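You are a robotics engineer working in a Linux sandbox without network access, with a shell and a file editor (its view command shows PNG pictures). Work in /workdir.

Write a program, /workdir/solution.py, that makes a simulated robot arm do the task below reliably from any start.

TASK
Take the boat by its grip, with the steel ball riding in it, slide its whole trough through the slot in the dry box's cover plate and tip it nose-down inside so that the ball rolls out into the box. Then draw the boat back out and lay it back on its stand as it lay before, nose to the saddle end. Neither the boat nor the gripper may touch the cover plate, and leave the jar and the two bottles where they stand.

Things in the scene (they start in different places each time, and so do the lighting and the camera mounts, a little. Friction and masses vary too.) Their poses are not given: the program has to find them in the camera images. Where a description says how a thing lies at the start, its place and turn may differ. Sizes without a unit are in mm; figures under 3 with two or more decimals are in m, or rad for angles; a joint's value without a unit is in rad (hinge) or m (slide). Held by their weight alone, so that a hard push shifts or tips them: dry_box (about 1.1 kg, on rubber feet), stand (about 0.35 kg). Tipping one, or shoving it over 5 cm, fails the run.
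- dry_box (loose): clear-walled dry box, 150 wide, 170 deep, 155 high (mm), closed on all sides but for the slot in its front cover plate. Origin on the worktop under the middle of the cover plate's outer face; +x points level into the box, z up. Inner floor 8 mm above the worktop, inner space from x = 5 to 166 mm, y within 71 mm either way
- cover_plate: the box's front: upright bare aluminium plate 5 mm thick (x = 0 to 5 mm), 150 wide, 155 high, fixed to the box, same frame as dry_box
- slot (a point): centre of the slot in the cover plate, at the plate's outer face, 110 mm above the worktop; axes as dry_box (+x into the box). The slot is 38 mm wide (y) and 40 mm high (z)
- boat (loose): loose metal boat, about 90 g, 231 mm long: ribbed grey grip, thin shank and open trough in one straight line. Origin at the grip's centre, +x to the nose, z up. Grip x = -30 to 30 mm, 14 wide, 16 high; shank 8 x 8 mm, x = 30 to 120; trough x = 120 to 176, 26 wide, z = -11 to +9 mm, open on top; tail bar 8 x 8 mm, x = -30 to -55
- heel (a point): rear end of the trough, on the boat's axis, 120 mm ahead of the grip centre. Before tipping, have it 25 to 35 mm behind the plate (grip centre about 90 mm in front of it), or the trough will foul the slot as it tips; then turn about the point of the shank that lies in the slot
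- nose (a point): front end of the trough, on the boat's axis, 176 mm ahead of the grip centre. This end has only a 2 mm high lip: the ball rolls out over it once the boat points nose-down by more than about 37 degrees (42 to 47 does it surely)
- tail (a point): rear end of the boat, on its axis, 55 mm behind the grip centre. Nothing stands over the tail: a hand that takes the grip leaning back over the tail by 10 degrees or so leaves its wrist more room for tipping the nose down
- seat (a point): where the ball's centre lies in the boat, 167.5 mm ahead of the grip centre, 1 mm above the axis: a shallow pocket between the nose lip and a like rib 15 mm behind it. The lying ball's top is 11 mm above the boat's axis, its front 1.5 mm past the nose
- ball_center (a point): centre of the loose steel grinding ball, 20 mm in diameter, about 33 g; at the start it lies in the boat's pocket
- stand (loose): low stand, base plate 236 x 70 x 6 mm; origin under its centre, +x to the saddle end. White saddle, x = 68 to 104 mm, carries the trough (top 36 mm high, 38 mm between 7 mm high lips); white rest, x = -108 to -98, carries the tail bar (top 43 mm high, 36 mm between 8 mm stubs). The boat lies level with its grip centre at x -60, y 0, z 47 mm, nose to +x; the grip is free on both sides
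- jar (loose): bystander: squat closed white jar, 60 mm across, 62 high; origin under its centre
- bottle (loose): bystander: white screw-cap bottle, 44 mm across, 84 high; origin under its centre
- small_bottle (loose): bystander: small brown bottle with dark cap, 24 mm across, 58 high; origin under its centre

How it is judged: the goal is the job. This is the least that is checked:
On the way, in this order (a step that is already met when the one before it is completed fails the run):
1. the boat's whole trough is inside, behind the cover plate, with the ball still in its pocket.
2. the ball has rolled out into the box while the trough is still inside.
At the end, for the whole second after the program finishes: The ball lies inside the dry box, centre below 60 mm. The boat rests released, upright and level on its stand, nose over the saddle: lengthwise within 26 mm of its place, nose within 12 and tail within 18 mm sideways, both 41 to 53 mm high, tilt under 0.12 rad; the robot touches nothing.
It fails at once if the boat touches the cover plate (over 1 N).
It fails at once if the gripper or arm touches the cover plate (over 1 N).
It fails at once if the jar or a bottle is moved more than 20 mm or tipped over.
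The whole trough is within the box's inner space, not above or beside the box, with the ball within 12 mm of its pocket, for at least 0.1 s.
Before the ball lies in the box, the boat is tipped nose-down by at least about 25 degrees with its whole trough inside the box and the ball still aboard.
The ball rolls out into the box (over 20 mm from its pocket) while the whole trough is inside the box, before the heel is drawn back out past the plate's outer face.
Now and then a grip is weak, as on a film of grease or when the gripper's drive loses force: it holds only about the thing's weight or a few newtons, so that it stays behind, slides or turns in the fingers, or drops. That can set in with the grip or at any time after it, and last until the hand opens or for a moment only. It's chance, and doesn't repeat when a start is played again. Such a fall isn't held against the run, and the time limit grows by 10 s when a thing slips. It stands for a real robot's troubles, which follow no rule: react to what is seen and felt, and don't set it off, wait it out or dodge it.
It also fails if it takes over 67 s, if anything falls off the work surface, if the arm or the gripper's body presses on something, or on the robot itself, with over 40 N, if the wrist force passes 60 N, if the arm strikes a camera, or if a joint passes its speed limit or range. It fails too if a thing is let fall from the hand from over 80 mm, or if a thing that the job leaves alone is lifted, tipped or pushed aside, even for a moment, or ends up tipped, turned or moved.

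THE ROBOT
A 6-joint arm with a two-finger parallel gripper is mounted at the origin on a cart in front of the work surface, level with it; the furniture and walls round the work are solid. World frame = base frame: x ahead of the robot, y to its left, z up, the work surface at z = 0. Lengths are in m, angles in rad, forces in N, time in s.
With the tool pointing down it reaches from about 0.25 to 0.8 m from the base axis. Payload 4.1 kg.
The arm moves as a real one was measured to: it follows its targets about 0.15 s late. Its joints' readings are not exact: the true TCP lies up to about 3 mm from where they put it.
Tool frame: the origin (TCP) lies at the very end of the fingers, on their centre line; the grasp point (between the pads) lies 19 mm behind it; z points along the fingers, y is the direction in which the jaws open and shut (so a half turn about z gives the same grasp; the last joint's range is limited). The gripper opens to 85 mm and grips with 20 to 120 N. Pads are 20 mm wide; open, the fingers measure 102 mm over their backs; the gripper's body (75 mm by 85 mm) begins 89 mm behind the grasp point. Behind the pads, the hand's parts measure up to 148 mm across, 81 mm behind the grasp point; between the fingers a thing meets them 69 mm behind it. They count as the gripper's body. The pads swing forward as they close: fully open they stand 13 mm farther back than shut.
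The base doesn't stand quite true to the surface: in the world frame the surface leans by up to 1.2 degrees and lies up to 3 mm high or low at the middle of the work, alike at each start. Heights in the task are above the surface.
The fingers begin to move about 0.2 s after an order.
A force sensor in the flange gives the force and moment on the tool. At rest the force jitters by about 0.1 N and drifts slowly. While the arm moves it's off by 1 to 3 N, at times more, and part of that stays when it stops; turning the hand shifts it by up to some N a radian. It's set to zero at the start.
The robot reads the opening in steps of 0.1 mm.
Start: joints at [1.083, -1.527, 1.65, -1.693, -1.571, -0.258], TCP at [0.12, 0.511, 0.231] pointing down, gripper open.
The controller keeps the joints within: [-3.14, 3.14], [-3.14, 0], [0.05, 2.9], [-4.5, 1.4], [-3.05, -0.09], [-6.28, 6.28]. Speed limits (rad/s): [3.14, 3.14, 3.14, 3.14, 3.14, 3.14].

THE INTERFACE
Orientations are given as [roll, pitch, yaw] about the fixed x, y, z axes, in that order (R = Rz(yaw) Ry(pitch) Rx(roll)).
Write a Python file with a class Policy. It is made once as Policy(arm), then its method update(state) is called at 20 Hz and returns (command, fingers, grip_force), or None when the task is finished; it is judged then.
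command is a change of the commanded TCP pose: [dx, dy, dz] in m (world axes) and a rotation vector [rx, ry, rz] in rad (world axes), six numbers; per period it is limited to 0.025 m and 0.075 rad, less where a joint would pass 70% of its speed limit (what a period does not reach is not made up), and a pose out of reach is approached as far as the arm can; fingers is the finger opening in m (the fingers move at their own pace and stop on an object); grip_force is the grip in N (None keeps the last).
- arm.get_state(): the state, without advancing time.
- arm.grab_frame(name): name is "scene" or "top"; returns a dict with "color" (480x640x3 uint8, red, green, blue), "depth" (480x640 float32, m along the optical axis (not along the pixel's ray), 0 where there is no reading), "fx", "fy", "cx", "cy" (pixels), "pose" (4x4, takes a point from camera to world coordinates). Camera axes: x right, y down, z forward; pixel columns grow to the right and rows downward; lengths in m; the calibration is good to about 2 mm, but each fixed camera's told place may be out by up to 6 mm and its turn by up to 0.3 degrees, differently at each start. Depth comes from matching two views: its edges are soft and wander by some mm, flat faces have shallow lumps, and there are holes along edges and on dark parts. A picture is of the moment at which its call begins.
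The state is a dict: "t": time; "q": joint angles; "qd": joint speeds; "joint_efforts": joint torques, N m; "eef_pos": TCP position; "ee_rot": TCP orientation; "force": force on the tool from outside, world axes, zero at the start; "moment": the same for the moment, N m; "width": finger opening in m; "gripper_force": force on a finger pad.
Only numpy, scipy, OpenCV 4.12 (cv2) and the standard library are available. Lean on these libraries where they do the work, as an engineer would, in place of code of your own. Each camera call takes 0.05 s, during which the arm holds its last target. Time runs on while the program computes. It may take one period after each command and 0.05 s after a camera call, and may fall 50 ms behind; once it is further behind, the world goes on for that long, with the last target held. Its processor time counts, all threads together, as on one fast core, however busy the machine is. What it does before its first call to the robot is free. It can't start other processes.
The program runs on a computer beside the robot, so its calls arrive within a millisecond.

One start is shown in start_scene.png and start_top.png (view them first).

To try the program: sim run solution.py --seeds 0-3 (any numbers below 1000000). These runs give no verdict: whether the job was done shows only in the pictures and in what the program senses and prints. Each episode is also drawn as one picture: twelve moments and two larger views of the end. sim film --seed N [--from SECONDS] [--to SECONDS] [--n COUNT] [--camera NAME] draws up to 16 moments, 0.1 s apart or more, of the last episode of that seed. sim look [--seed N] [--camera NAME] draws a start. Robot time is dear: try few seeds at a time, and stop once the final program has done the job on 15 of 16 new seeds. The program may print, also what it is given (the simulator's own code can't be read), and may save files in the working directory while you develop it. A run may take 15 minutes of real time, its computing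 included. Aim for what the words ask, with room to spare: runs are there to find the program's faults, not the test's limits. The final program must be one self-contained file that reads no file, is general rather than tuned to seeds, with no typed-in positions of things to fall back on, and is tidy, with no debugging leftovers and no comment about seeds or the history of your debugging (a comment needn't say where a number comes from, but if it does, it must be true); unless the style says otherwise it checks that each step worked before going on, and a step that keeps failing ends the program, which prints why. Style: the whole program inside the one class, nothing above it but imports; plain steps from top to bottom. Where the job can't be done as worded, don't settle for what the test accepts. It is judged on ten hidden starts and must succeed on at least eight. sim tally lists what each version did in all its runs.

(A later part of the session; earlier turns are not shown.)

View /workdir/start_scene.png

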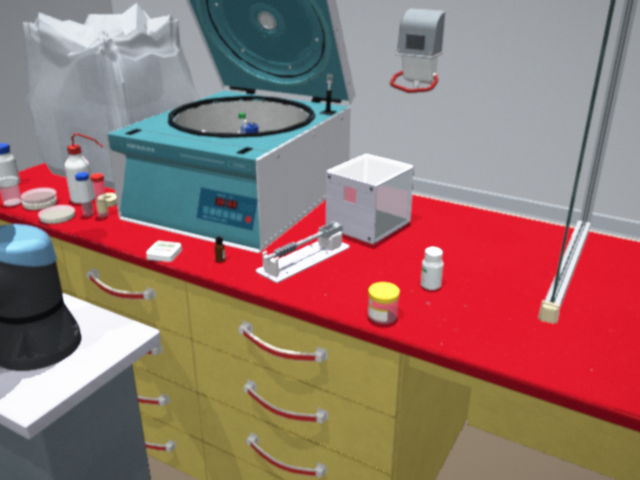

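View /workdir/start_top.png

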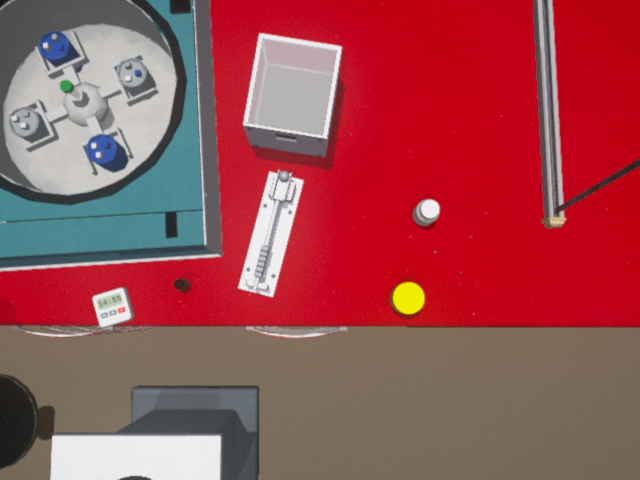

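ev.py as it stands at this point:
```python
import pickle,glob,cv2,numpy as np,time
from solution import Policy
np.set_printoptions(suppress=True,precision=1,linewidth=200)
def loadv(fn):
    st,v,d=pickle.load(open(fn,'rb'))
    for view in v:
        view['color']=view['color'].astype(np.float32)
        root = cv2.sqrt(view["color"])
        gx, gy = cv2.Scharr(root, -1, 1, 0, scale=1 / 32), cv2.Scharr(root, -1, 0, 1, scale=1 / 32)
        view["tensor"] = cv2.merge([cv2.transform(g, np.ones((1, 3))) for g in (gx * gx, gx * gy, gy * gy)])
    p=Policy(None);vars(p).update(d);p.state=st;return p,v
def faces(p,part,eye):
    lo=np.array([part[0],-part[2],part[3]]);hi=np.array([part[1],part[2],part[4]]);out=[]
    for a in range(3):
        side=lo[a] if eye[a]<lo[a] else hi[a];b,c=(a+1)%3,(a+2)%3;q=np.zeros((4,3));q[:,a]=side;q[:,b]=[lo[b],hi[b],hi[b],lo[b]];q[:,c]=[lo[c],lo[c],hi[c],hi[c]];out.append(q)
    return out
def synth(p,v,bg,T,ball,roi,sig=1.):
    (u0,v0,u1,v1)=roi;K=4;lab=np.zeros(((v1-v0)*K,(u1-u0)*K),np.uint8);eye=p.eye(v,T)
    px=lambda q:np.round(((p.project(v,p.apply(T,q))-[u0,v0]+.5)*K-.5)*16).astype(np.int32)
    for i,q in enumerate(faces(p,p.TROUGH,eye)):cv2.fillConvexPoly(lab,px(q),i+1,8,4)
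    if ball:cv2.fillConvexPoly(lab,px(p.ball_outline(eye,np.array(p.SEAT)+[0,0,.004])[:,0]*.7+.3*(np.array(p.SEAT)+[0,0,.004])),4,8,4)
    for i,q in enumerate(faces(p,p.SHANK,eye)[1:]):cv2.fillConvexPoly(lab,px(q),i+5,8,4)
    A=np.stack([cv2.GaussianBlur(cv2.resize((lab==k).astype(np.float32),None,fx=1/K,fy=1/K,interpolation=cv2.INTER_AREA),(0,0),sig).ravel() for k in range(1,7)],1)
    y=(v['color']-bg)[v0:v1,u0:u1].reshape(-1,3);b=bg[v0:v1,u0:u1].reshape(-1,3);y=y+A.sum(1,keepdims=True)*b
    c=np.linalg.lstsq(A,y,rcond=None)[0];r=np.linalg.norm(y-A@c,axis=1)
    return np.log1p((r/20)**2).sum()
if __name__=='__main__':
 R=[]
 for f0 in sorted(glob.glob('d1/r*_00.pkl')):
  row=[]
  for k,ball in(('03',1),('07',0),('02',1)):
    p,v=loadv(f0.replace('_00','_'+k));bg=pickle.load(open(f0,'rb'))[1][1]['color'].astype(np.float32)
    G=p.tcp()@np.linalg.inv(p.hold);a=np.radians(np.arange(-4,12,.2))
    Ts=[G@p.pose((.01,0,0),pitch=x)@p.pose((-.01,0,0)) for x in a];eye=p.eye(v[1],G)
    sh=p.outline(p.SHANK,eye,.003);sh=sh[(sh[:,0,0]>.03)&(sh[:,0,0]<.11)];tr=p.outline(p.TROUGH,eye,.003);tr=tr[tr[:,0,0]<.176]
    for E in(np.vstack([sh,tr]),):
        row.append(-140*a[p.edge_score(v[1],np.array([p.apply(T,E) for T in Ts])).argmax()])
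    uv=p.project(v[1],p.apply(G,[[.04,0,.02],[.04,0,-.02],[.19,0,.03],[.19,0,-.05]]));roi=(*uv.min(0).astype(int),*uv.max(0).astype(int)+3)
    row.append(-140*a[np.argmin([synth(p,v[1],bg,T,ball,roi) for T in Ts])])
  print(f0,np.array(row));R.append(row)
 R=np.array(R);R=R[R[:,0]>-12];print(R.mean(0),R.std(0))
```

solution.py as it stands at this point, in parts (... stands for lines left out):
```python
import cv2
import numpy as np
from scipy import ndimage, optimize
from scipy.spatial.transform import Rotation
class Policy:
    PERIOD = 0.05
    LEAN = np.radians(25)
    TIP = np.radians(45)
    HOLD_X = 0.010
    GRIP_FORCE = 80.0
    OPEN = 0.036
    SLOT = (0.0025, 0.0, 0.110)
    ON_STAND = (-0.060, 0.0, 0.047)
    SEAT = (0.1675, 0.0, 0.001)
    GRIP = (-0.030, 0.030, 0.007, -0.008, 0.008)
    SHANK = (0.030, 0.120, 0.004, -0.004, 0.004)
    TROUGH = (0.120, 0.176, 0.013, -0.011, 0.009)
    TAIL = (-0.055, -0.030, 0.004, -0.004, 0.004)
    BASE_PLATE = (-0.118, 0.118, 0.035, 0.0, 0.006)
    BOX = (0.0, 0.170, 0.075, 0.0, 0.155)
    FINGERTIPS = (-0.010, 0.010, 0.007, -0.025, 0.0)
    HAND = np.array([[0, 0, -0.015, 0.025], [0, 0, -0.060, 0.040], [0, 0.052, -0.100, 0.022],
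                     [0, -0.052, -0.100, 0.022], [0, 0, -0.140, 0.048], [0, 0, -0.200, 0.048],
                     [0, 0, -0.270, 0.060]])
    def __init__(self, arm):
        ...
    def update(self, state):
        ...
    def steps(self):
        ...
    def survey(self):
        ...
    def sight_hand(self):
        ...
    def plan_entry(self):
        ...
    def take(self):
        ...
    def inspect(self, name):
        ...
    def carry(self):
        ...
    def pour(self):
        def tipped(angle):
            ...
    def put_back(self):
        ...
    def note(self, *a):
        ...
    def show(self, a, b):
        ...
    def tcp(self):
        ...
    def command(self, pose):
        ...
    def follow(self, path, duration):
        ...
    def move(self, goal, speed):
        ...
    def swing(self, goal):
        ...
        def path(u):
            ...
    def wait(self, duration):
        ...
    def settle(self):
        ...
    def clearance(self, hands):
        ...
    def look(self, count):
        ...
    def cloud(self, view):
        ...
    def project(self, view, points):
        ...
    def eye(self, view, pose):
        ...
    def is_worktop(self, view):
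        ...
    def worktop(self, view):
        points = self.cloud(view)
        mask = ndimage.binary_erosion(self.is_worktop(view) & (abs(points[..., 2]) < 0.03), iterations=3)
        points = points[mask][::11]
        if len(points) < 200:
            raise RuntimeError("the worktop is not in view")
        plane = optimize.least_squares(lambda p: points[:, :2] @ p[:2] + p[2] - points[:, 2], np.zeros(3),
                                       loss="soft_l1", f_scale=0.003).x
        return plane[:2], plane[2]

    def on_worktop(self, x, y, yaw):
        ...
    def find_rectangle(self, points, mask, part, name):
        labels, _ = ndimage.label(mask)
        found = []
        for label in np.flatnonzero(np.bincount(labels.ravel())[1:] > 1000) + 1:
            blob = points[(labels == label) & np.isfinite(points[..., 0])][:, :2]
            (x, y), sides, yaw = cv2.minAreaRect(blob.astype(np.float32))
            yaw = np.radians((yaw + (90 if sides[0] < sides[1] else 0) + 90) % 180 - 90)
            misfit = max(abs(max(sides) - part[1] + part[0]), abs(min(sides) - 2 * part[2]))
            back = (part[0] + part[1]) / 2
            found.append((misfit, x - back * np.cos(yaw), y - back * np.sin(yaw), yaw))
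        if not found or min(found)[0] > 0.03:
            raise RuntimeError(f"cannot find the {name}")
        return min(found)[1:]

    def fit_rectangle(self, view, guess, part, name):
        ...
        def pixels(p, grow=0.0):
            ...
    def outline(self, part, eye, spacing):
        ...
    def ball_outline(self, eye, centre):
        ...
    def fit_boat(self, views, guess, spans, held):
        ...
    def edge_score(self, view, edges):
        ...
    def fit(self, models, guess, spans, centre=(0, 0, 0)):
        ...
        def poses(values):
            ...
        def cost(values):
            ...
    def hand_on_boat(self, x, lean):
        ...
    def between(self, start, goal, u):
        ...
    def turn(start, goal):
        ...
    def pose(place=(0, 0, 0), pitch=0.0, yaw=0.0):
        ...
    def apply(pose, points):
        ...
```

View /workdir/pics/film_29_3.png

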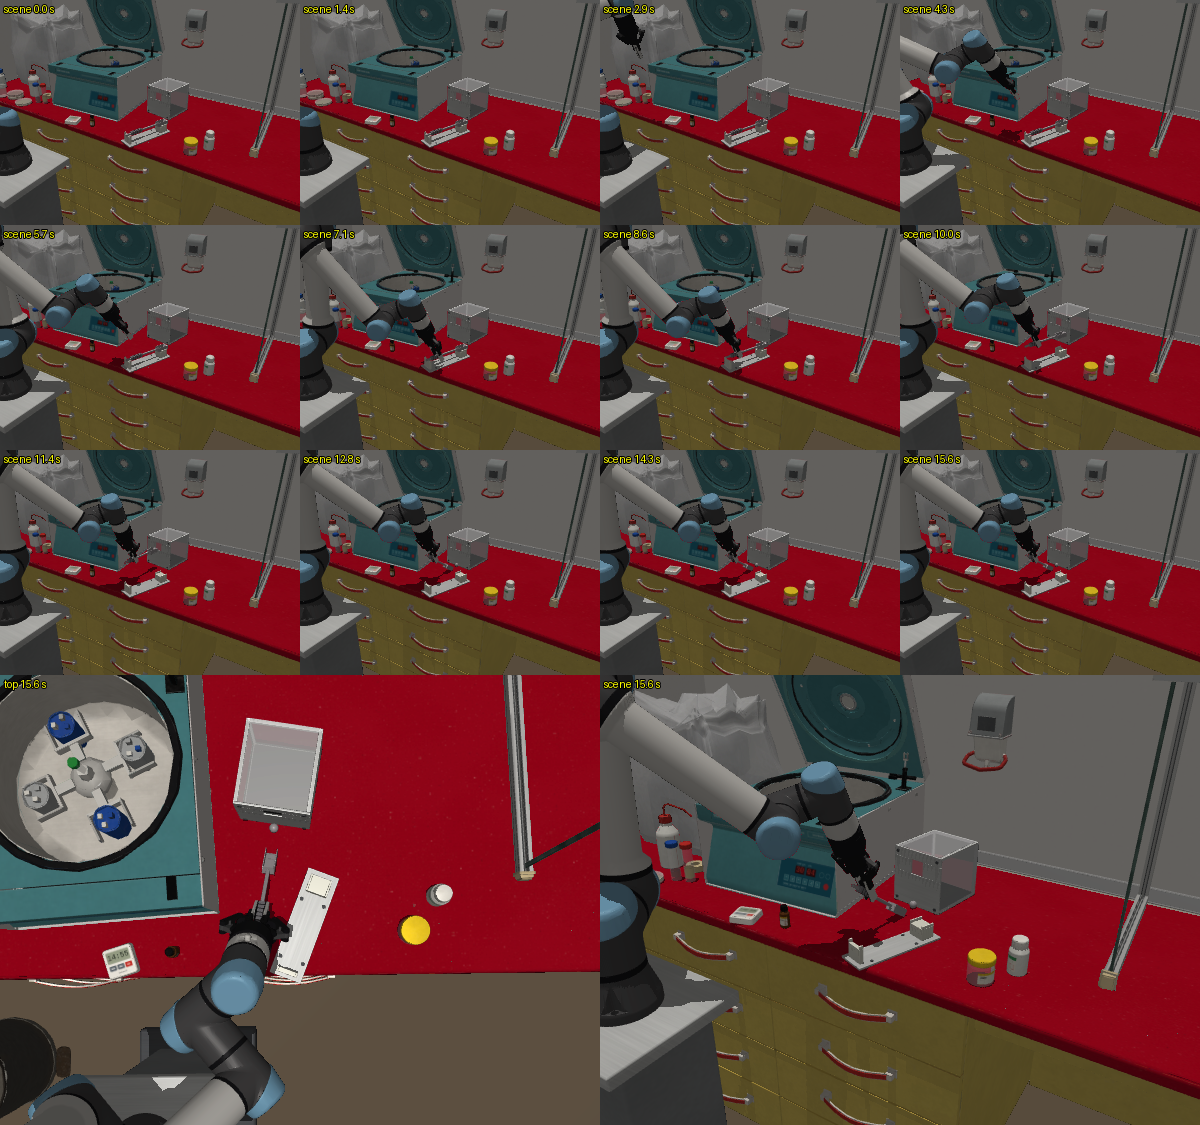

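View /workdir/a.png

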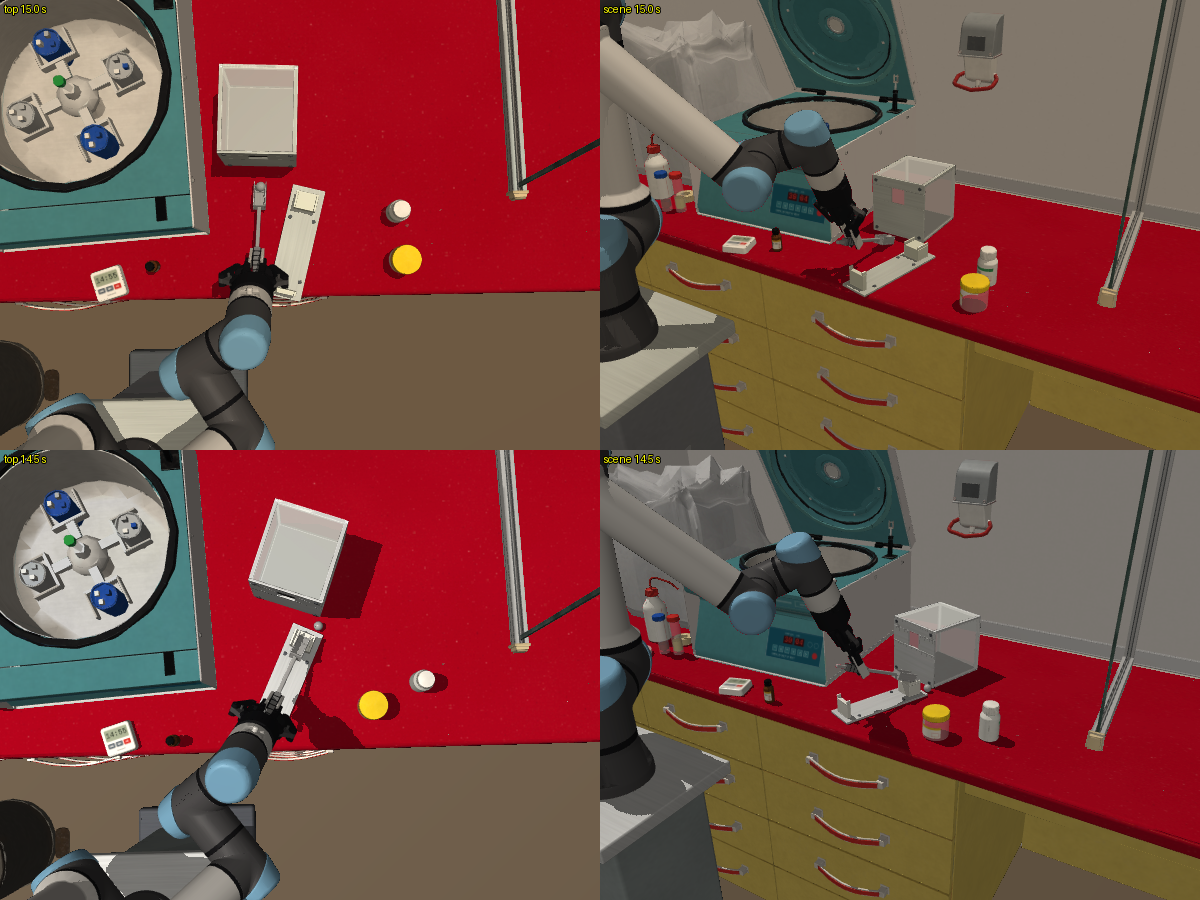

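```bash
cd /workdir; cat > ev2.py <<'E'
from ev import *
from scipy.spatial.transform import Rotation as R
truth={'42250':(1.7,.5),'42225':(-2.3,-2.7),'40872':(.6,0),'42394':(-2.3,-1.8),'42441':(.3,1.2),'39904':(3.2,2.3),'40683':(-2.2,-.5),'42355':(0,-.9)}
def ribs():
    return np.array([[[x+d,y,.008],[x+d,y+.001,.008]] for x in np.arange(-.02,.021,.01) for d in(-.002,.002) for y in np.arange(-.006,.006,.002)])
for f0 in sorted(glob.glob('d1/r*_00.pkl')):
    q,_=loadv(f0.replace('_00','_02'));p,v=loadv(f0);v[1]['pose'][:3,3]+=q.scene_shift;N=q.stand@p.pose(p.ON_STAND);row=[]
    vs=[v]+([loadv(f0.replace('_00','_09'))[1]] if glob.glob(f0.replace('_00','_09')) else [])
    for k,v in enumerate(vs):
      eye=p.eye(v[0],N);o=lambda a,s:p.outline(a,eye,s)
      tr=o(p.TROUGH,.003);tr=tr[tr[:,0,0]<.176];b=[p.ball_outline(eye,p.SEAT)] if k==0 else []
      for E in ([o(p.GRIP,.002),o(p.TAIL,.003),tr,o(p.SHANK,.003)]+b,[o(p.GRIP,.002),o(p.TAIL,.003),tr,ribs(),o(p.SHANK,.009)]+b):
        T,sc=p.fit([(v[0],np.vstack(E))],N,[.01,.01,0,0,.06],(.1,0,0));d=p.apply(np.linalg.inv(N)@T,[[0,0,0],[.167,0,0]])*1e3;row+=[d[0,0],d[0,1],d[1,1],sc*10]
    print(f0[6:11],truth.get(f0[6:11],'          '),*np.array(row).reshape(-1,4))
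print('ball')
for f0 in sorted(glob.glob('d1/r*_00.pkl')):
    row=[]
    for k in ('02','03','07','08'):
        p,v=loadv(f0.replace('_00','_'+k));G=p.tcp()@np.linalg.inv(p.hold);E=p.ball_outline(p.eye(v[0],G),p.SEAT)
        d=E[:,0]-p.SEAT;E=E[(abs(d[:,0])>.003)&(abs(d[:,1])>.003)]
        row.append(p.fit([(v[0],E)],G,[.004,.004,0,0,0])[1]*100)
    A=np.loadtxt(f0.replace('_00.pkl','_log.txt'));t=A[:,0];M=R.from_euler('xyz',A[:,12:15]).inv().apply(A[:,4:7]);k=(t>8.9)&(t<21.5);M=M[k];t=t[k]
    j=np.linalg.norm(np.diff(M,2,axis=0),axis=1);lv=(t<12.5)|(t>18.3)
    print(f0,np.array(row),'jump %.3f at %.1f'%(j.max(),t[j.argmax()]),'drift %.3f'%np.linalg.norm(M[t<12.5]-M[0],axis=1).max(),'w',np.ptp(A[k,7])*1e3,np.ptp(A[k,8]).round(1))
E
python3 ev2.py
```

```text
39663            [-3.7 -0.4 -0.5  5.4] [-1.6 -0.1 -0.1  5.4] [-0.2 -0.9 -2.9  5.3] [-1.3 -0.7 -3.   5.3]
39786            [-0.9 -0.   2.6  4.9] [-1.6  0.3 -0.8  5.1] [-0.4 -0.1  4.9  4.9] [-1.1 -0.   3.2  4.8]
39904 (3.2, 2.3) [-1.5  3.4 -0.1  4.8] [-2.3  3.8  5.1  4.8] [-4.  10.8  6.7  4.5] [-2.   3.7  8.6  4.4]
39976            [1.2 0.7 1.2 5. ] [1.5 0.4 1.3 5.2] [1.3 0.2 0.8 4.9] [ 1.4 -0.2  0.8  5.2]
40365            [1.4 2.1 1.2 5. ] [1.3 2.6 2.1 5.1] [2.7 3.  2.4 5. ] [ 2.   3.3 10.   5. ]
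40683 (-2.2, -0.5) [ 1.1 -2.2  2.8  5.1] [ 1.  -2.  -0.6  5.1] [ 1.7 -2.8  6.8  5.2] [ 0.9 -2.6  6.5  5.1]
40872 (0.6, 0) [-0.8  1.1 -0.4  5.5] [-1.   0.8 -0.4  5.6] [-0.8  2.  -1.9  5.4] [-0.8  1.3 -1.8  5.5]
41168            [-0.2  3.5  2.5  4.9] [-0.2  3.6  2.7  4.9] [ 0.9  6.  12.2  4.6] [0.1 5.4 2.  4.6]
42225 (-2.3, -2.7) [ 0.1 -2.4 -1.4  4.3] [ 0.3 -2.2 -0.6  4.4] [-8.1  3.3  4.6  4.3] [ 0.4 -1.6  2.1  4.3]
42250 (1.7, 0.5) [-0.2  1.7 -2.1  5.2] [-0.2  2.1 -1.2  5.2] [-0.5  1.5 -7.5  5.2] [0.4 1.5 1.8 4.9]
42266            [1.5 3.5 3.1 5.1] [1.5 3.9 5.2 5.2] [1.8 4.2 3.6 5.1] [1.7 4.2 3.8 5.2]
42355 (0, -0.9) [2.3 0.2 0.  5.7] [ 1.6  0.5 -0.1  5.6]
42394 (-2.3, -1.8) [ 2.  -2.  -2.2  5.4] [ 0.1 -2.2 -1.7  5.4] [ 3.  -2.5 -2.7  5. ] [ 0.8 -1.8 -2.8  4.7]
42441 (0.3, 1.2) [ 1.6 -0.   4.   4.9] [1.7 0.8 0.2 5.1] [ 2.4 -0.8 -1.1  4.8] [ 1.4 -0.4  0.7  5. ]
ball
d1/r0.39663_00.pkl [61.9 62.1 38.6 40.2] jump 0.050 at 18.4 drift 0.134 w 0.0 0.1
d1/r0.39786_00.pkl [61.1 54.7 45.5 43.1] jump 0.072 at 10.2 drift 0.168 w 0.0 0.2
d1/r0.39904_00.pkl [58.9 58.  45.4 45.4] jump 0.127 at 14.6 drift 0.144 w 0.0 0.1
d1/r0.39976_00.pkl [56.1 58.8 39.3 35.8] jump 0.148 at 10.1 drift 0.195 w 0.0 0.2
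d1/r0.40365_00.pkl [61.3 58.2 47.  39.7] jump 0.118 at 14.7 drift 0.151 w 0.0 0.2
d1/r0.40683_00.pkl [54.6 59.  48.4 44. ] jump 0.079 at 13.7 drift 0.129 w 0.0 0.2
d1/r0.40872_00.pkl [61.8 63.5 34.6 33.2] jump 0.059 at 14.5 drift 0.156 w 0.0 0.2
d1/r0.41168_00.pkl [50.1 53.8 45.6 46.6] jump 0.076 at 14.8 drift 0.132 w 0.0 0.2
d1/r0.42225_00.pkl [55.1 59.7 44.  31.5] jump 0.107 at 14.5 drift 0.126 w 0.0 0.2
d1/r0.42250_00.pkl [57.  45.  48.9 44. ] jump 0.087 at 10.0 drift 0.146 w 0.0 0.2
d1/r0.42266_00.pkl [54.3 55.4 39.3 43.1] jump 0.133 at 10.2 drift 0.129 w 0.0 0.2
d1/r0.42355_00.pkl [58.3 58.7 41.8 37.2] jump 1.087 at 11.4 drift 1.593 w 4.190000000000001 67.1
d1/r0.42394_00.pkl [56.7 59.2 39.6 33.5] jump 0.059 at 14.7 drift 0.096 w 0.0 0.2
d1/r0.42441_00.pkl [62.  64.9 37.4 39.7] jump 0.126 at 14.4 drift 0.152 w 0.0 0.1
```

```bash
cd /workdir; cat > solution.py <<'E'
import cv2
import numpy as np
from scipy import ndimage, optimize
from scipy.spatial.transform import Rotation


class Policy:
    """Pours the ball from the boat into the dry box and lays the boat back on its stand.

    The job is the generator steps(), which yields one command a period. Poses are 4x4 matrices in
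    the world as the top camera sees it; lengths are in m, angles in rad, positive pitch is nose-down.
    """

    PERIOD = 0.05
    ATTEMPTS = 5
    GRIP_FORCE = 80.0
    OPEN = 0.036
    HOLD_X = 0.010                  # where along the grip the pads take it
    LEAN = np.radians(25)           # of the hand back over the tail; shows the boat to the top camera
    TIPS = np.radians([45, 48])     # the second only if the ball stays aboard
    STANDOFF = 0.203                # grip centre to slot before entering
    SAG = 0.002                     # the held trough hangs this much lower than it lay

    SLOT = (0.0025, 0.0, 0.110)     # in the middle of the plate's thickness
    ON_STAND = (-0.060, 0.0, 0.047)
    SEAT = (0.1675, 0.0, 0.001)
    NOSE = (0.176, 0.0, 0.0)

    # Blocks: x from, x to, half width, z from, z to.
    TAIL = (-0.055, -0.030, 0.004, -0.004, 0.004)
    GRIP = (-0.030, 0.030, 0.007, -0.008, 0.008)
    SHANK = (0.030, 0.120, 0.004, -0.004, 0.004)
    TROUGH = (0.120, 0.176, 0.013, -0.011, 0.009)
    BASE_PLATE = (-0.118, 0.118, 0.035, 0.0, 0.006)
    BOX = (0.0, 0.170, 0.075, 0.0, 0.155)
    FINGERTIPS = (-0.010, 0.010, 0.007, -0.025, 0.0)

    # Spheres round the hand and wrist: x, y, z in the tool frame, radius.
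    HAND = np.array([[0, 0, -0.015, 0.025], [0, 0, -0.060, 0.040], [0, 0.052, -0.100, 0.022],
                     [0, -0.052, -0.100, 0.022], [0, 0, -0.140, 0.048], [0, 0, -0.200, 0.048],
                     [0, 0, -0.270, 0.060]])

    class Trouble(Exception):
        """The boat has slipped or the hand has met something: the step must be taken again."""

    def __init__(self, arm):
        self.arm = arm
        self.fingers = 0.0
        self.hand_shift = np.zeros(3)       # from the arm's readings to the top camera's world
        self.scene_shift = np.zeros(3)      # from the scene camera's world to the top camera's
        self.hold = self.hand_on_boat(self.LEAN)    # the hand's pose in the boat's frame
        self.grip = None                    # finger width and force of a good grip, while watched
        self.load = None                    # wrist moment with the boat held level, while watched
        self.moments = []
        self.ball_went_in = False
        self.program = self.steps()

    def update(self, state):
        self.state = state
        self.moments = self.moments[-3:] + [self.tcp()[:3, :3].T @ state["moment"]]
        try:
            return next(self.program, None)
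        except (RuntimeError, self.Trouble) as why:
            print("Stopped:", why)
            return None

    # ---------------------------------------------------------------- the job

    def steps(self):
        self.target = self.tcp()
        boat = self.survey()
        self.plan_entry()
        yield from self.sight_hand()
        ball_aboard = True
        for _ in range(self.ATTEMPTS):
            try:
                yield from self.take(boat)
                if ball_aboard and self.on_stand(boat):
                    yield from self.line_up()
                    yield from self.enter()
                    yield from self.pour()
                    yield from self.withdraw()
                yield from self.lay_back()
            except self.Trouble as why:
                print(f"At {self.state['t']:.1f} s {why}; setting the boat down to take it again.")
                yield from self.recover()
            boat, ball_aboard = yield from self.release()
            if self.on_stand(boat) and not ball_aboard:
                if not self.ball_went_in:
                    raise RuntimeError("the ball fell out of the boat outside the box")
                print("Done: the ball is poured and the boat lies on its stand.")
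                return
        raise RuntimeError(f"the job is not done after taking the boat {self.ATTEMPTS} times")

    def survey(self):
        """Finds the worktop, the box, the stand and what is in the way; returns the boat's pose."""
        top, scene = views = self.look(3)

        # The worktop's plane. The top camera's depth is off in scale, so it is scaled to agree.
        (top_slope, top_level), (scene_slope, scene_level) = self.worktop(top), self.worktop(scene)
        below, height = top["pose"][:2, 3], top["pose"][2, 3]
        surface = (scene_slope @ below + scene_level) / 2   # halfway to its nominal height, zero
        self.slope = (top_slope + scene_slope) / 2
        self.level = surface - self.slope @ below
        top["depth"] *= (height - surface) / (height - top_slope @ below - top_level)
        points = self.cloud(top)
        above = points[..., 2] - points[..., :2] @ self.slope - self.level
        self.free_pixels = ndimage.distance_transform_edt(~ndimage.binary_opening(~self.is_worktop(top)))

        # The box by its lid and the stand by its pale base plate.
        lid = ndimage.binary_opening(abs(above - self.BOX[4]) < 0.02, iterations=2)
        pale = (top["color"][..., 1] > 0.7 * top["color"][..., 0]) & (above > -0.015) & (above < 0.07)
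        pale = ndimage.binary_fill_holes(ndimage.binary_closing(pale, iterations=2))
        pale = ndimage.binary_opening(pale, iterations=4)
        self.box = self.find_block(top, points, lid, self.BOX, "dry box")
        self.stand = self.find_block(top, points, pale, self.BASE_PLATE, "stand")
        self.home = self.stand @ self.pose(self.ON_STAND)
        blocks = (self.box, self.BOX), (self.stand, self.BASE_PLATE)

        # Shift the scene camera so that it sees both where the top camera does.
        edges = [self.apply(pose, self.outline(block, self.eye(scene, pose), 0.006)) for pose, block in blocks]
        seen, score = self.fit([(scene, np.vstack(edges))], np.eye(4), (0.02, 0.02, 0.02, 0, 0))
        if score < 0.4:
            raise RuntimeError("the two cameras disagree about the box and the stand")
        self.scene_shift = -seen[:3, 3]
        scene["pose"][:3, 3] += self.scene_shift

        # Whatever else stands nearby is an obstacle.
        points = points[::3, ::3][above[::3, ::3] > 0.03]
        for pose, (x0, x1, half, _, z1) in blocks:
            x, y, z = self.apply(np.linalg.inv(pose), points).T
            points = points[(x < x0 - 0.02) | (x > x1 + 0.02) | (abs(y) > half + 0.015) | (z > z1 + 0.06)]
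        self.obstacles = points[np.linalg.norm(points[:, :2] - self.stand[:2, 3], axis=1) < 0.35]

        boat, score = self.fit_boat(views, self.home, (0.008, 0.006, 0, 0, 0.03), ball=True)
        if score < 0.35:
            raise RuntimeError("cannot see the boat on its stand")
        self.ball_picture = self.pocket_picture(top, boat, 9)
        return boat

    def plan_entry(self):
        """Chooses the squarest way through the slot that keeps the hand clear of its surroundings."""
        best = -np.inf
        for skew in np.radians(sorted(range(-20, 21, 2), key=abs)):
            mouth = self.box @ self.pose(np.add(self.SLOT, (0, 0, self.SAG)), yaw=skew)
            pivot = 0.090 - self.TROUGH[2] * abs(np.tan(skew))
            way = [mouth @ self.pose((-x, 0, 0)) for x in np.linspace(self.STANDOFF, pivot, 6)]
            way += [mouth @ self.pose(pitch=self.TIPS[1] * u) @ self.pose((-pivot, 0, 0)) for u in (0.5, 1)]
            room = self.clearance([boat @ self.hold for boat in way])
            if room > best:
                best, self.mouth, self.pivot = room, mouth, pivot
            if room > 0.010:
                break
        if best < -0.010:
            raise RuntimeError("there is no room for the hand in front of the slot")
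        self.front = self.mouth @ self.pose((-self.STANDOFF, 0, 0))

    def sight_hand(self):
        """Shows the shut fingertips to the top camera over bare worktop, to tie the arm to that camera."""
        top = self.look(1)[0]
        places = [(x, y) for x in np.arange(0, 0.15, 0.02) for y in np.arange(-0.15, 0.16, 0.015)]
        for x, y in sorted(places, key=np.linalg.norm):
            spot = self.home @ self.pose((x - self.HOLD_X, y, 0.083)) @ self.hand_on_boat(np.radians(35))
            u, v = self.project(top, spot[:3, 3]).astype(int)
            if self.free_pixels[v, u] > 16 and self.clearance([spot]) > 0.025:
                break
        else:
            raise RuntimeError("there is no bare patch of worktop to show the hand over")
        yield from self.swing(spot)
        yield from self.wait(0.3)
        top, tcp = self.look(2)[0], self.tcp()
        edges = self.outline(self.FINGERTIPS, self.eye(top, tcp), 0.001)
        edges = self.apply(tcp, edges[edges[:, 0, 2] > self.FINGERTIPS[3]])
        seen, score = self.fit([(top, edges)], np.eye(4), (0.018, 0.018, 0, 0, 0))
        if score < 0.55:
            raise RuntimeError("cannot see the fingertips")
        self.hand_shift = seen[:3, 3]
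        self.target = self.pose(self.hand_shift) @ self.target

    def take(self, boat):
        """Grips the boat, lifts it a little and checks that it came along."""
        at_home = self.on_stand(boat)
        if at_home:     # aim the trough at the middle of the saddle, clear of its lips
            x, y, _ = self.apply(np.linalg.inv(self.home), boat[:3, 3])
            boat = self.home @ self.pose((x, y, 0), yaw=-y / self.TROUGH[1])
        self.hold = self.hand_on_boat(self.LEAN)
        grasp = self.levelled(boat) @ self.hold
        grasp = self.raised(grasp, max(0.009 - self.height(grasp), 0))
        if self.clearance([grasp]) < -0.010:
            raise RuntimeError("there is no room for the hand at the boat's grip")
        self.fingers = self.OPEN
        yield from self.move(self.raised(grasp, 0.11 - self.height(grasp)), 0.15)
        yield from self.move(self.raised(grasp, 0.008 if at_home else 0.06 - self.height(grasp)), 0.08)
        if (yield from self.creep(grasp)):
            yield from self.move(self.raised(self.target, 0.003), 0.02)
        yield from self.wait(0.2)
        self.hold = np.linalg.inv(boat) @ self.tcp()

        self.fingers = 0.0
        yield from self.wait(0.6, watch=False)
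        if not 0.005 < self.state["width"] < 0.016 or self.state["gripper_force"] < 0.7 * self.GRIP_FORCE:
            raise self.Trouble("the fingers have no firm grip")
        self.grip = self.state["width"], self.state["gripper_force"]
        yield from self.move(self.raised(self.target, 0.015), 0.03, watch=False)
        yield from self.wait(0.25)
        if at_home:
            self.check_pitch(self.look(1))
        else:
            yield from self.move(self.raised(self.target, 0.1 - self.height(self.held_boat())), 0.06)
            yield from self.wait(0.25)
            self.refit_hold()
            yield from self.move(self.levelled(self.held_boat()) @ self.hold, 0.06)
            yield from self.wait(0.25)
        self.load = self.moment()

    def line_up(self):
        """Carries the boat to the front of the slot and corrects its place by what the cameras see."""
        goal = self.front @ self.hold
        yield from self.move(goal, 0.1, via=np.r_[self.target[:2, 3], goal[2, 3]], least=1.4)
        yield from self.wait(0.25)
        views = self.look(1)
        self.check_pitch(views)
        seen, score = self.fit_boat(views[:1], self.held_boat(), (0.005, 0.005, 0, 0, 0.012), True, True)
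        if score < 0.4:
            raise self.Trouble("the boat is not to be seen in front of the slot")
        if not self.ball_in_pocket(views[0], seen):
            raise self.Trouble("the ball is not to be seen in its pocket")
        trough = self.apply(np.linalg.inv(self.held_boat()) @ seen, (0.15, 0, 0))
        self.hold = self.pose((0.15 - trough[0], -trough[1], 0)) @ self.hold
        self.load = self.moment()

    def enter(self):
        yield from self.move(self.front @ self.hold, 0.02, least=0.2)
        yield from self.move(self.tipped(0) @ self.hold, 0.08)
        self.ball_went_in = True

    def pour(self):
        """Tips the boat about the slot and back; the ball's weight must be gone afterwards."""
        laden = self.load
        for tip in self.TIPS:
            self.load = None
            yield from self.follow(lambda u: self.tipped(tip * u) @ self.hold, 1.8)
            yield from self.wait(0.4)
            yield from self.follow(lambda u: self.tipped(tip * (1 - u)) @ self.hold, 1.5)
            yield from self.wait(0.3)
            self.load = self.moment()
            lighter = self.load[1] - laden[1]
            if np.linalg.norm(self.load - laden) > 0.2:
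                raise self.Trouble("the boat's weight is not in the hand after tipping")
            if lighter > 0.04:
                return
        raise self.Trouble("the ball has not rolled out")

    def withdraw(self):
        yield from self.move(self.front @ self.hold, 0.08)

    def lay_back(self):
        """Carries the boat to its stand and lowers it until it is felt to lie there."""
        down = self.home @ self.hold
        over = self.raised(down, 0.010)
        via = np.r_[over[:2, 3], max(self.target[2, 3], over[2, 3])]
        yield from self.move(over, 0.08, via=via, least=1.4)
        self.grip = self.load = None
        yield from self.creep(down, beyond=0.004)

    def release(self):
        """Lets go and draws back; returns where the boat lies and whether the ball is in it."""
        let_go = self.held_boat()
        self.grip = self.load = None
        self.fingers = self.OPEN
        yield from self.wait(0.7, watch=False)
        self.target = self.tcp()
        away = self.levelled(let_go) @ self.pose((-0.03, 0, 0)) @ self.hand_on_boat(self.LEAN)
        away = self.raised(away, 0.14 - self.height(away))
        yield from self.move(away, 0.08, via=np.r_[self.target[:2, 3], away[2, 3]])
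        yield from self.wait(0.3)

        views = self.look(2)
        found = [self.fit_boat(views, self.home, (0.02, 0.012, 0, 0, 0.1))]
        if not self.on_stand(let_go) or found[0][1] < 0.4:
            flat = self.levelled(let_go)
            for height, spans in ((0.010, (0.05, 0.04, 0, 0, 0.3)), (0.030, (0.03, 0.03, 0.025, 0.3, 0.2))):
                guess = self.raised(flat, height - self.height(flat))
                found.append(self.fit_boat(views, guess, spans, effort=3))
        boat, score = max(found, key=lambda pair: pair[1])
        if score < 0.35:
            raise RuntimeError("cannot find the boat after letting it go")
        return boat, self.ball_in_pocket(views[0], boat)

    def recover(self):
        """After a slip or a bump: sets the boat down, on its stand if it can still be carried there."""
        self.grip = self.load = None
        yield from self.move(self.tcp(), 0.05, watch=False)
        yield from self.wait(0.5, watch=False)
        if self.fingers > 0 or self.state["width"] < 0.004:
            return
        self.refit_hold()
        boat = self.held_boat()
        if self.on_stand(boat):
            return
        x, y, _ = self.apply(np.linalg.inv(self.home) @ boat, (0.15, 0, 0))
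        in_slot = self.apply(np.linalg.inv(self.box) @ boat, self.NOSE)[0] > 0
        if in_slot:
            yield from self.back_out()
        elif not (0.125 < x < 0.17 and abs(y) < 0.012):     # the trough is not over the saddle
            if not (yield from self.raise_nose()):
                yield from self.lay_on_worktop()
                return
        yield from self.lay_back()

    def back_out(self):
        """Levels the boat in the middle of the slot, checks that it followed, and draws it out."""
        depth = max(np.linalg.norm(self.held_boat()[:3, 3] - self.mouth[:3, 3]), self.pivot)
        for _ in range(3):
            if self.state["gripper_force"] < 0.7 * self.GRIP_FORCE:
                break
            yield from self.move(self.mouth @ self.pose((-depth, 0, 0)) @ self.hold, 0.03, watch=False)
            yield from self.wait(0.3, watch=False)
            self.refit_hold()
            if abs(self.apply(np.linalg.inv(self.mouth) @ self.held_boat(), (0.14, 0, 0))[2]) < 0.006:
                yield from self.withdraw()
                return
        raise RuntimeError("the boat hangs loose in the slot")

    def raise_nose(self):
        """Turns the hand to bring the boat level; False if the boat is too loose to follow."""
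        if self.state["gripper_force"] < 0.7 * self.GRIP_FORCE:
            return False
        boat = self.held_boat()
        turn = min(self.pitch(boat), np.radians(10))
        yield from self.move(self.pitched(boat, -turn) @ self.hold, 0.05, watch=False)
        yield from self.wait(0.3)
        self.refit_hold()
        if self.pitch(self.held_boat()) > self.pitch(boat) - turn + np.radians(5):
            return False
        level = self.levelled(self.held_boat())
        yield from self.move(self.raised(level, max(0.09 - self.height(level), 0)) @ self.hold, 0.05)
        return True

    def lay_on_worktop(self):
        """Lowers the grip of a loose boat, whose nose already rests on something, until it lies."""
        nose = self.apply(self.held_boat(), self.NOSE)
        flat = self.levelled(self.held_boat())
        flat[:3, 3] += nose - self.apply(flat, self.NOSE)
        self.hold = self.hand_on_boat(self.LEAN)
        down = flat @ self.hold
        down = self.raised(down, 0.009 - self.height(down))
        yield from self.move(self.raised(down, min(self.height(self.target), 0.06) - 0.009), 0.05, watch=False)
        yield from self.creep(down)

    # ---------------------------------------------------------------- checks

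    def check_touch(self, watch):
        """Raises Trouble if the fingers or the wrist feel that something has changed."""
        if self.grip and (abs(self.state["width"] - self.grip[0]) > 0.0005
                          or abs(self.state["gripper_force"] - self.grip[1]) > 3.0):
            raise self.Trouble("the grip has changed")
        if self.load is not None and np.linalg.norm(self.moments[-1] - self.load) > 0.15:
            raise self.Trouble("the load on the wrist has changed")
        if watch and len(self.moments) > 2 and np.linalg.norm(np.diff(self.moments, 2, axis=0)[-1]) > 0.5:
            raise self.Trouble("the hand has felt a bump")

    def check_pitch(self, views):
        """Raises Trouble if the boat is seen to have turned in the fingers."""
        boat = self.held_boat()
        seen, score = self.fit_boat(views[1:], boat, (0, 0, 0, 0.35, 0), held=True)
        if abs(self.pitch(seen) - self.pitch(boat)) > np.radians(3.5) or score < 0.25:
            raise self.Trouble("the boat has turned in the fingers")

    def refit_hold(self):
        """Measures how the boat now sits between the pads, turned or slid as it may be."""
        views, boat = self.look(2), self.held_boat()
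        boat, _ = self.fit_boat(views, self.pitched(boat, 0.35), (0.01, 0, 0.015, 0.6, 0), held=True, effort=2)
        boat, score = self.fit_boat(views, boat, (0.004, 0, 0.004, 0.05, 0), held=True)
        self.hold = np.linalg.inv(boat) @ self.tcp()

    def on_stand(self, boat):
        tail, nose = self.apply(np.linalg.inv(self.home) @ boat, [(self.TAIL[0], 0, 0), self.NOSE])
        return (abs(nose[0] - self.NOSE[0]) < 0.018 and abs(nose[1]) < 0.010 and abs(tail[1]) < 0.014
                and max(abs(nose[2]), abs(tail[2])) < 0.005)

    def ball_in_pocket(self, top, boat):
        """Compares the pocket with how it looked at the start, with the ball in it."""
        match = cv2.matchTemplate(self.pocket_picture(top, boat, 15), self.ball_picture, cv2.TM_CCOEFF_NORMED)
        return match.max() > 0.7

    def pocket_picture(self, top, boat, size):
        centre = self.project(top, self.apply(boat, self.SEAT))
        patch = cv2.getRectSubPix(top["color"][..., 1].copy(), (size, size), tuple(centre))
        return cv2.resize(patch, None, fx=3, fy=3, interpolation=cv2.INTER_CUBIC)

    def clearance(self, hands):
        """The least gap between the hand, at these poses, and the obstacles taken as upright columns."""
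        centres = np.vstack([self.apply(hand, self.HAND[:, :3]) for hand in hands])
        gaps = centres[:, None] - self.obstacles
        gaps[..., 2] = np.maximum(gaps[..., 2], 0)
        nearest = np.linalg.norm(gaps, axis=2).min(axis=1, initial=1.0)
        return (nearest - np.tile(self.HAND[:, 3], len(hands))).min()

    # ---------------------------------------------------------------- moving

    def tcp(self):
        pose = self.pose(self.state["eef_pos"] + self.hand_shift)
        pose[:3, :3] = Rotation.from_euler("xyz", self.state["ee_rot"]).as_matrix()
        return pose

    def held_boat(self):
        return self.tcp() @ np.linalg.inv(self.hold)

    def moment(self):
        return np.mean(self.moments[-3:], axis=0)

    def command(self, pose, watch=True):
        self.check_touch(watch)
        change = np.r_[pose[:3, 3] - self.target[:3, 3], self.turn(self.target, pose)]
        self.target = pose
        return change, self.fingers, self.GRIP_FORCE

    def wait(self, duration, watch=True):
        for _ in range(round(duration / self.PERIOD)):
            yield self.command(self.target, watch)

    def follow(self, path, duration, watch=True):
        """Goes along path(0..1), starting and stopping smoothly. With watch off a bump is expected."""
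        for u in np.linspace(0, 1, int(np.ceil(duration / self.PERIOD)) + 1)[1:]:
            yield self.command(path(u ** 3 * (10 - 15 * u + 6 * u * u)), watch)

    def move(self, goal, speed, via=None, least=0.5, watch=True):
        """Moves straight to the goal, or on a curve bent towards the point via."""
        start = self.target
        bend = np.zeros(3) if via is None else 2 * via - start[:3, 3] - goal[:3, 3]
        duration = max(np.linalg.norm(goal[:3, 3] - start[:3, 3]) / speed,
                       np.linalg.norm(self.turn(start, goal)) / 0.35, least)
        yield from self.follow(lambda u: self.pose(bend * u * (1 - u)) @ self.between(start, goal, u),
                               duration, watch)

    def swing(self, goal):
        """Swings round the base, tucked in and high over whatever stands on the bench."""
        start = self.target
        ends = np.array([[np.arctan2(y, x), np.hypot(x, y), z] for x, y, z in (start[:3, 3], goal[:3, 3])])

        def path(u):
            angle, radius, z = ends[0] + (ends[1] - ends[0]) * u
            tuck = abs(np.sin(np.pi * u)) ** 0.8
            radius, z = radius + (0.37 - radius) * tuck, z + (0.32 - z) * tuck
            pose = self.between(start, goal, u)
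            pose[:3, 3] = radius * np.cos(angle), radius * np.sin(angle), z
            return pose

        yield from self.follow(path, 5.0)

    def creep(self, goal, beyond=0.0):
        """Sinks slowly to the goal, which lies straight below; stops and returns True on touching."""
        yield from self.wait(0.2, watch=False)
        moment, force = self.moment(), self.state["force"][2]
        left = self.target[2, 3] - goal[2, 3]
        while left > -beyond:
            if np.linalg.norm(self.moments[-1] - moment) > 0.2 or self.state["force"][2] - force > 5.0:
                yield self.command(self.tcp(), watch=False)
                return True
            left = max(left - np.clip(2 * left, 0.004, 0.012) * self.PERIOD, -beyond)
            yield self.command(self.raised(goal, left), watch=False)
        return False

    # ---------------------------------------------------------------- seeing

    def look(self, count):
        """The top and scene views, each a mean of count frames, with their colour gradient tensors."""
        views = []
        for name in ("top", "scene"):
            frames = [self.arm.grab_frame(name) for _ in range(count)]
            view = dict(frames[0], pose=np.array(frames[0]["pose"]))
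            depths = np.array([frame["depth"] for frame in frames])
            view["depth"] = depths.sum(axis=0) / np.maximum((depths > 0).sum(axis=0), 1).astype(np.float32)
            view["color"] = np.mean([frame["color"] for frame in frames], axis=0, dtype=np.float32)
            root = cv2.sqrt(view["color"])
            gx, gy = cv2.Scharr(root, -1, 1, 0, scale=1 / 32), cv2.Scharr(root, -1, 0, 1, scale=1 / 32)
            view["tensor"] = cv2.merge([cv2.transform(g, np.ones((1, 3))) for g in (gx * gx, gx * gy, gy * gy)])
            views.append(view)
        views[1]["pose"][:3, 3] += self.scene_shift
        return views

    def cloud(self, view):
        v, u = np.indices(view["depth"].shape)
        rays = np.dstack([(u - view["cx"]) / view["fx"], (v - view["cy"]) / view["fy"], np.ones(u.shape)])
        return self.apply(view["pose"], rays * np.where(view["depth"] > 0, view["depth"], np.nan)[..., None])

    def project(self, view, points):
        local = self.apply(np.linalg.inv(view["pose"]), points)
        return local[..., :2] / local[..., 2:] * [view["fx"], view["fy"]] + [view["cx"], view["cy"]]

    def eye(self, view, pose):
        return self.apply(np.linalg.inv(pose), view["pose"][:3, 3])

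    def is_worktop(self, view):
        return view["color"][..., 0] > 1.6 * view["color"][..., 1] + 5

    def worktop(self, view):
        """The red worktop's plane in this view, as z = slope . (x, y) + level."""
        points = self.cloud(view)
        mask = ndimage.binary_erosion(self.is_worktop(view) & (abs(points[..., 2]) < 0.03), iterations=3)
        points = points[mask][::11]
        if len(points) < 200:
            raise RuntimeError("the worktop is not in view")
        plane = optimize.least_squares(lambda p: points[:, :2] @ p[:2] + p[2] - points[:, 2], np.zeros(3),
                                       loss="soft_l1", f_scale=0.003).x
        return plane[:2], plane[2]

    def find_block(self, view, points, mask, block, name):
        """The pose of the blob in the mask that has the block's size; its +x points away from the robot."""
        labels, _ = ndimage.label(mask & np.isfinite(points[..., 0]))
        found = []
        for label in np.flatnonzero(np.bincount(labels.ravel())[1:] > 1000) + 1:
            (x, y), sides, yaw = cv2.minAreaRect(points[labels == label][:, :2].astype(np.float32))
            yaw = np.radians((yaw + (180 if sides[0] < sides[1] else 90)) % 180 - 90)
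            misfit = max(abs(max(sides) - block[1] + block[0]), abs(min(sides) - 2 * block[2]))
            back = (block[0] + block[1]) / 2
            found.append((misfit, x - back * np.cos(yaw), y - back * np.sin(yaw), yaw))
        for misfit, *guess in sorted(found):
            if misfit < 0.04:
                pose = self.fit_rim(view, guess, block)
                if pose is not None:
                    return pose
        raise RuntimeError(f"cannot find the {name}")

    def fit_rim(self, view, guess, block):
        """Fits x, y and yaw so that the block's bright top face meets the picture's edges; None if not."""
        x0, x1, half, _, z = block
        corners = np.array([[x0, -half, z], [x1, -half, z], [x1, half, z], [x0, half, z]])
        along = np.linspace(0.06, 0.94, 30)[:, None]
        rim = np.vstack([a + (b - a) * along for a, b in zip(corners, np.roll(corners, -1, axis=0))])
        outward = np.repeat([[0, -1, 0], [1, 0, 0], [0, 1, 0], [-1, 0, 0]], len(along), axis=0)

        def pixels(p, grow=0.0):    # p: x, y, yaw, and how much larger the face looks than it is
            return self.project(view, self.apply(self.on_worktop(*p[:3]), rim + outward * (p[3] + grow)))

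        p = np.r_[guess, 0]
        for reach in (6, 4, 3, 2):
            normal = pixels(p, 0.001) - pixels(p)
            normal /= np.linalg.norm(normal, axis=1, keepdims=True)
            probes = pixels(p)[:, None] + np.arange(-reach, reach, 0.1)[:, None] * normal[:, None]
            green = ndimage.map_coordinates(view["color"][..., 1], [probes[..., 1], probes[..., 0]], order=1)
            fall = -ndimage.gaussian_filter1d(green, 5, axis=1, order=1, mode="nearest")
            edge = probes[np.arange(len(rim)), fall.argmax(axis=1)]
            result = optimize.least_squares(lambda q: ((pixels(q) - edge) * normal).sum(axis=1), p,
                                            loss="cauchy", f_scale=0.4, x_scale=0.001)
            p = result.x
        return self.on_worktop(*p[:3]) if np.mean(abs(result.fun) < 0.6) > 0.5 and abs(p[3]) < 0.003 else None

    def outline(self, block, eye, spacing):
        """The block's outline as seen from the eye, in short edges of two points each."""
        bounds = np.array([[block[0], -block[2], block[3]], [block[1], block[2], block[4]]])
        edges = []
        for a, b, c in ((0, 1, 2), (1, 2, 0), (2, 0, 1)):
            for side_b, side_c in np.ndindex(2, 2):
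                corner = bounds[0].copy()
                corner[b], corner[c] = bounds[side_b, b], bounds[side_c, c]
                sight = (eye - corner) / np.linalg.norm(eye - corner)
                if sight[b] * (side_b - 0.5) * sight[c] * (side_c - 0.5) < 0 and abs(sight[a]) < 0.9:
                    offsets = np.arange(spacing / 2, bounds[1, a] - bounds[0, a], spacing)[:, None] + [0, 0.001]
                    edges.append(corner + offsets[..., None] * np.eye(3)[a])
        return np.vstack(edges)

    def fit_boat(self, views, guess, spans, ball=False, held=False, effort=1):
        """The boat's pose near the guess, and its score. A held boat turns about the pads."""
        models = []
        for view in views:
            eye = self.eye(view, guess)
            shank, trough = self.outline(self.SHANK, eye, 0.003), self.outline(self.TROUGH, eye, 0.003)
            edges = [shank[(shank[:, 0, 0] > self.SHANK[0]) & (shank[:, 0, 0] < 0.11)],
                     trough[trough[:, 0, 0] < self.TROUGH[1]]]
            if not held:
                edges += [self.outline(self.GRIP, eye, 0.002), self.outline(self.TAIL, eye, 0.003)]
            if view["pose"][2, 2] < -0.9:   # from above, the grip's grooves and the ball show too
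                if not held:
                    edges.append([[(x + side, y, self.GRIP[4]), (x + side, y + 0.001, self.GRIP[4])]
                                  for x in np.linspace(-0.02, 0.02, 5) for side in (-0.002, 0.002)
                                  for y in np.linspace(-0.005, 0.005, 6)])
                if ball:
                    angles = np.arange(0, 2 * np.pi, 0.2)[:, None] + [0, 0.02]
                    edges.append(self.SEAT + 0.010 * np.dstack([np.cos(angles), np.sin(angles), 0 * angles]))
            edges = np.vstack(edges)
            outside_box = self.apply(np.linalg.inv(self.box) @ guess, edges[:, 0])[:, 0] < 0
            models.append((view, edges[outside_box] if held else edges))
        return self.fit(models, guess, spans, (self.HOLD_X if held else 0.06, 0, 0), effort)

    def fit(self, models, guess, spans, centre=(0, 0, 0), effort=1):
        """Searches x, y, z, pitch and yaw within the spans for the pose whose edges show best."""
        free = np.flatnonzero(spans)

        def poses(values):
            p = np.zeros((values.shape[1], 5))
            p[:, free] = values.T
            change = np.tile(np.eye(4), (len(p), 1, 1))
            change[:, :3, :3] = Rotation.from_euler("yz", p[:, 3:]).as_matrix()
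            change[:, :3, 3] = p[:, :3] + centre - change[:, :3, :3] @ centre
            return guess @ change

        def cost(values):
            tried, scores = poses(values), []
            for view, edges in models:
                moved = edges.reshape(-1, 3) @ tried[:, :3, :3].transpose(0, 2, 1) + tried[:, None, :3, 3]
                scores.append(self.edge_score(view, moved.reshape(len(tried), -1, 2, 3)))
            return -np.mean(scores, axis=0)

        result = optimize.differential_evolution(
            cost, [(-spans[i], spans[i]) for i in free], popsize=80 * effort // len(free), maxiter=40 * effort,
            tol=0.001, polish=False, vectorized=True, updating="deferred", rng=0)
        return poses(result.x[:, None])[0], -result.fun

    def edge_score(self, view, edges):
        """For each set of edges, 0 to 1: how clearly the picture changes across them, not along them."""
        pixels = self.project(view, edges).astype(np.float32)
        tx, ty = np.moveaxis(pixels[:, :, 1] - pixels[:, :, 0], -1, 0)
        xx, xy, yy = cv2.split(cv2.remap(view["tensor"], pixels[:, :, 0].copy(), None, cv2.INTER_LINEAR))
        across = (xx * ty * ty - 2 * xy * tx * ty + yy * tx * tx) / (tx * tx + ty * ty + 1e-12)
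        contrast = np.maximum(np.sqrt(abs(across)) - np.sqrt(abs(xx + yy - across)), 0)
        return (contrast / (contrast + 0.7)).mean(axis=1)

    # ---------------------------------------------------------------- geometry

    def hand_on_boat(self, lean):
        pointing_down = np.diag([1.0, -1.0, -1.0, 1.0])
        return self.pose((self.HOLD_X, 0, 0), pitch=-lean) @ pointing_down @ self.pose((0, 0, 0.019))

    def tipped(self, pitch):
        """The boat with its trough in the box, turned about the point of the shank in the slot."""
        return self.mouth @ self.pose(pitch=pitch) @ self.pose((-self.pivot, 0, 0))

    def pitched(self, boat, angle):
        """The boat turned about the pads."""
        return boat @ self.pose((self.HOLD_X, 0, 0), pitch=angle) @ self.pose((-self.HOLD_X, 0, 0))

    def levelled(self, boat):
        return self.pitched(boat, -self.pitch(boat))

    def pitch(self, boat):
        return -np.arcsin(self.stand[:3, 2] @ boat[:3, 0])

    def height(self, pose):
        return pose[2, 3] - self.slope @ pose[:2, 3] - self.level

    def raised(self, pose, by):
        return self.pose((0, 0, by)) @ pose

    def on_worktop(self, x, y, yaw):
        pose = self.pose((x, y, self.slope @ (x, y) + self.level))
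        pose[:3, :3] = Rotation.from_rotvec([self.slope[1], -self.slope[0], 0]).as_matrix()
        return pose @ self.pose(yaw=yaw)

    def between(self, start, goal, u):
        pose = self.pose(start[:3, 3] + (goal[:3, 3] - start[:3, 3]) * u)
        pose[:3, :3] = Rotation.from_rotvec(self.turn(start, goal) * u).as_matrix() @ start[:3, :3]
        return pose

    @staticmethod
    def turn(start, goal):
        return Rotation.from_matrix(goal[:3, :3] @ start[:3, :3].T).as_rotvec()

    @staticmethod
    def pose(place=(0, 0, 0), pitch=0.0, yaw=0.0):
        pose = np.eye(4)
        pose[:3, :3] = Rotation.from_euler("yz", (pitch, yaw)).as_matrix()
        pose[:3, 3] = place
        return pose

    @staticmethod
    def apply(pose, points):
        points = np.asarray(points, float)
        return (points.reshape(-1, 3) @ pose[:3, :3].T + pose[:3, 3]).reshape(points.shape)
E
cat > ev3.py <<'E'
from ev import *
for f0 in sorted(glob.glob('d1/r*_00.pkl')):
    st,v0,_=pickle.load(open(f0,'rb'))
    class A:
        def grab_frame(s,n):return v0[n=='scene']
    p=Policy(A());p.state=st;b=p.survey();p.plan_entry();row=[];r2=[]
    M=lambda v,T:cv2.matchTemplate(p.pocket_picture(v[0], T, 15), p.ball_picture, cv2.TM_CCOEFF_NORMED).max()*100
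    for k in ('01','02','03','07','08','09'):
        if not glob.glob(f0.replace('_00','_'+k)):continue
        q,v=loadv(f0.replace('_00','_'+k));p.state=q.state;p.hand_shift=q.shift
        if k in('01','09'):T,sc=p.fit_boat(v,p.home,(0.02, 0.012, 0, 0, 0.1));d=p.apply(np.linalg.inv(p.home)@T,[[0,0,0],p.NOSE])*1e3;r2+=[d[0,0],d[0,1],d[1,1],sc*100]
        else:
            T=p.held_boat();s,sc=p.fit_boat(v[1:],T,(0,0,0,.35,0),held=True)
            if k in('02','03'):r2+=[np.degrees(p.pitch(s)-p.pitch(T)),sc*100]
        row.append(M(v,T))
    print(f0[6:11],np.array(row),np.array(r2))
E
python3 ev3.py
```

```text
39663 [98.4 97.2 96.5 71.  67.4 66. ] [-1.5 -0.1 -0.1 56.1  0.2 64.7  0.5 52.6 -1.6 -0.7  0.1 55.1]
39786 [98.8 96.  90.3 74.8 78.9 78.1] [-1.7 -0.2  3.3 49.9  0.5 54.3  2.3 52.9 -0.9 -0.4  3.8 49.6]
39904 [99.  96.6 92.1 78.4 81.3 82.8] [-2.   3.4  1.  51.6  0.3 64.9  0.5 44.7 -2.4  2.8  3.2 48.6]
39976 [99.5 98.5 98.1 35.5 31.8 34.8] [ 1.9  1.   5.1 50.8 -0.2 59.1 -0.3 52.2  1.5  0.5  0.9 51.7]
40365 [99.  95.9 82.2 72.4 73.  72.6] [ 2.1  2.6  8.4 53.3  0.1 63.3  0.2 43.   2.2  2.8 10.2 53.5]
40683 [97.4 93.1 77.3 67.1 73.  76.9] [ 0.7 -2.3  4.2 50.2  1.2 57.6  1.2 45.   1.  -2.9  7.6 52.7]
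40872 [99.6 99.2 98.6 42.8 63.7 86.9] [-1.   1.6 -1.  52.3  0.5 55.3  0.6 58.4 -0.8  2.5 -5.6 52.8]
41168 [98.5 95.7 88.9 67.4 72.6 60.3] [ 0.   4.   4.3 49.3  1.1 45.1  0.2 52.9  0.2  5.7  2.4 48.7]
42225 [98.5 96.9 73.4 57.3 66.5 65.7] [ 0.2 -1.4  4.8 47.9  2.  47.  -0.3 38.5  0.4 -2.1  2.8 47.9]
42250 [98.7 96.4 97.  64.8 67.4 68.7] [-0.   2.   2.5 47.2  1.9 40.4  2.3 45.8  0.2  1.4  3.6 48.8]
42266 [98.5 95.8 86.8 64.1 73.5 81.3] [ 1.2  3.4  6.8 54.5  0.5 61.2  0.3 46.2  1.3  3.4  5.4 53.4]
42355 [98.3 93.6 95.5 67.4 69.4] [ 1.1  0.5  0.3 56.2  5.1 61.3  8.7 54.5]
42394 [98.5 95.2 80.7 58.4 73.1 75.8] [ 1.  -2.3 -0.8 54.6  0.2 60.6  2.1 46.7  0.5 -2.2 -2.9 52.4]
42441 [98.4 93.2 92.5 78.8 76.6 79.9] [ 1.5 -0.1  4.4 54.2  0.3 64.8  1.8 56.9  1.7 -0.3  4.9 53.4]
```

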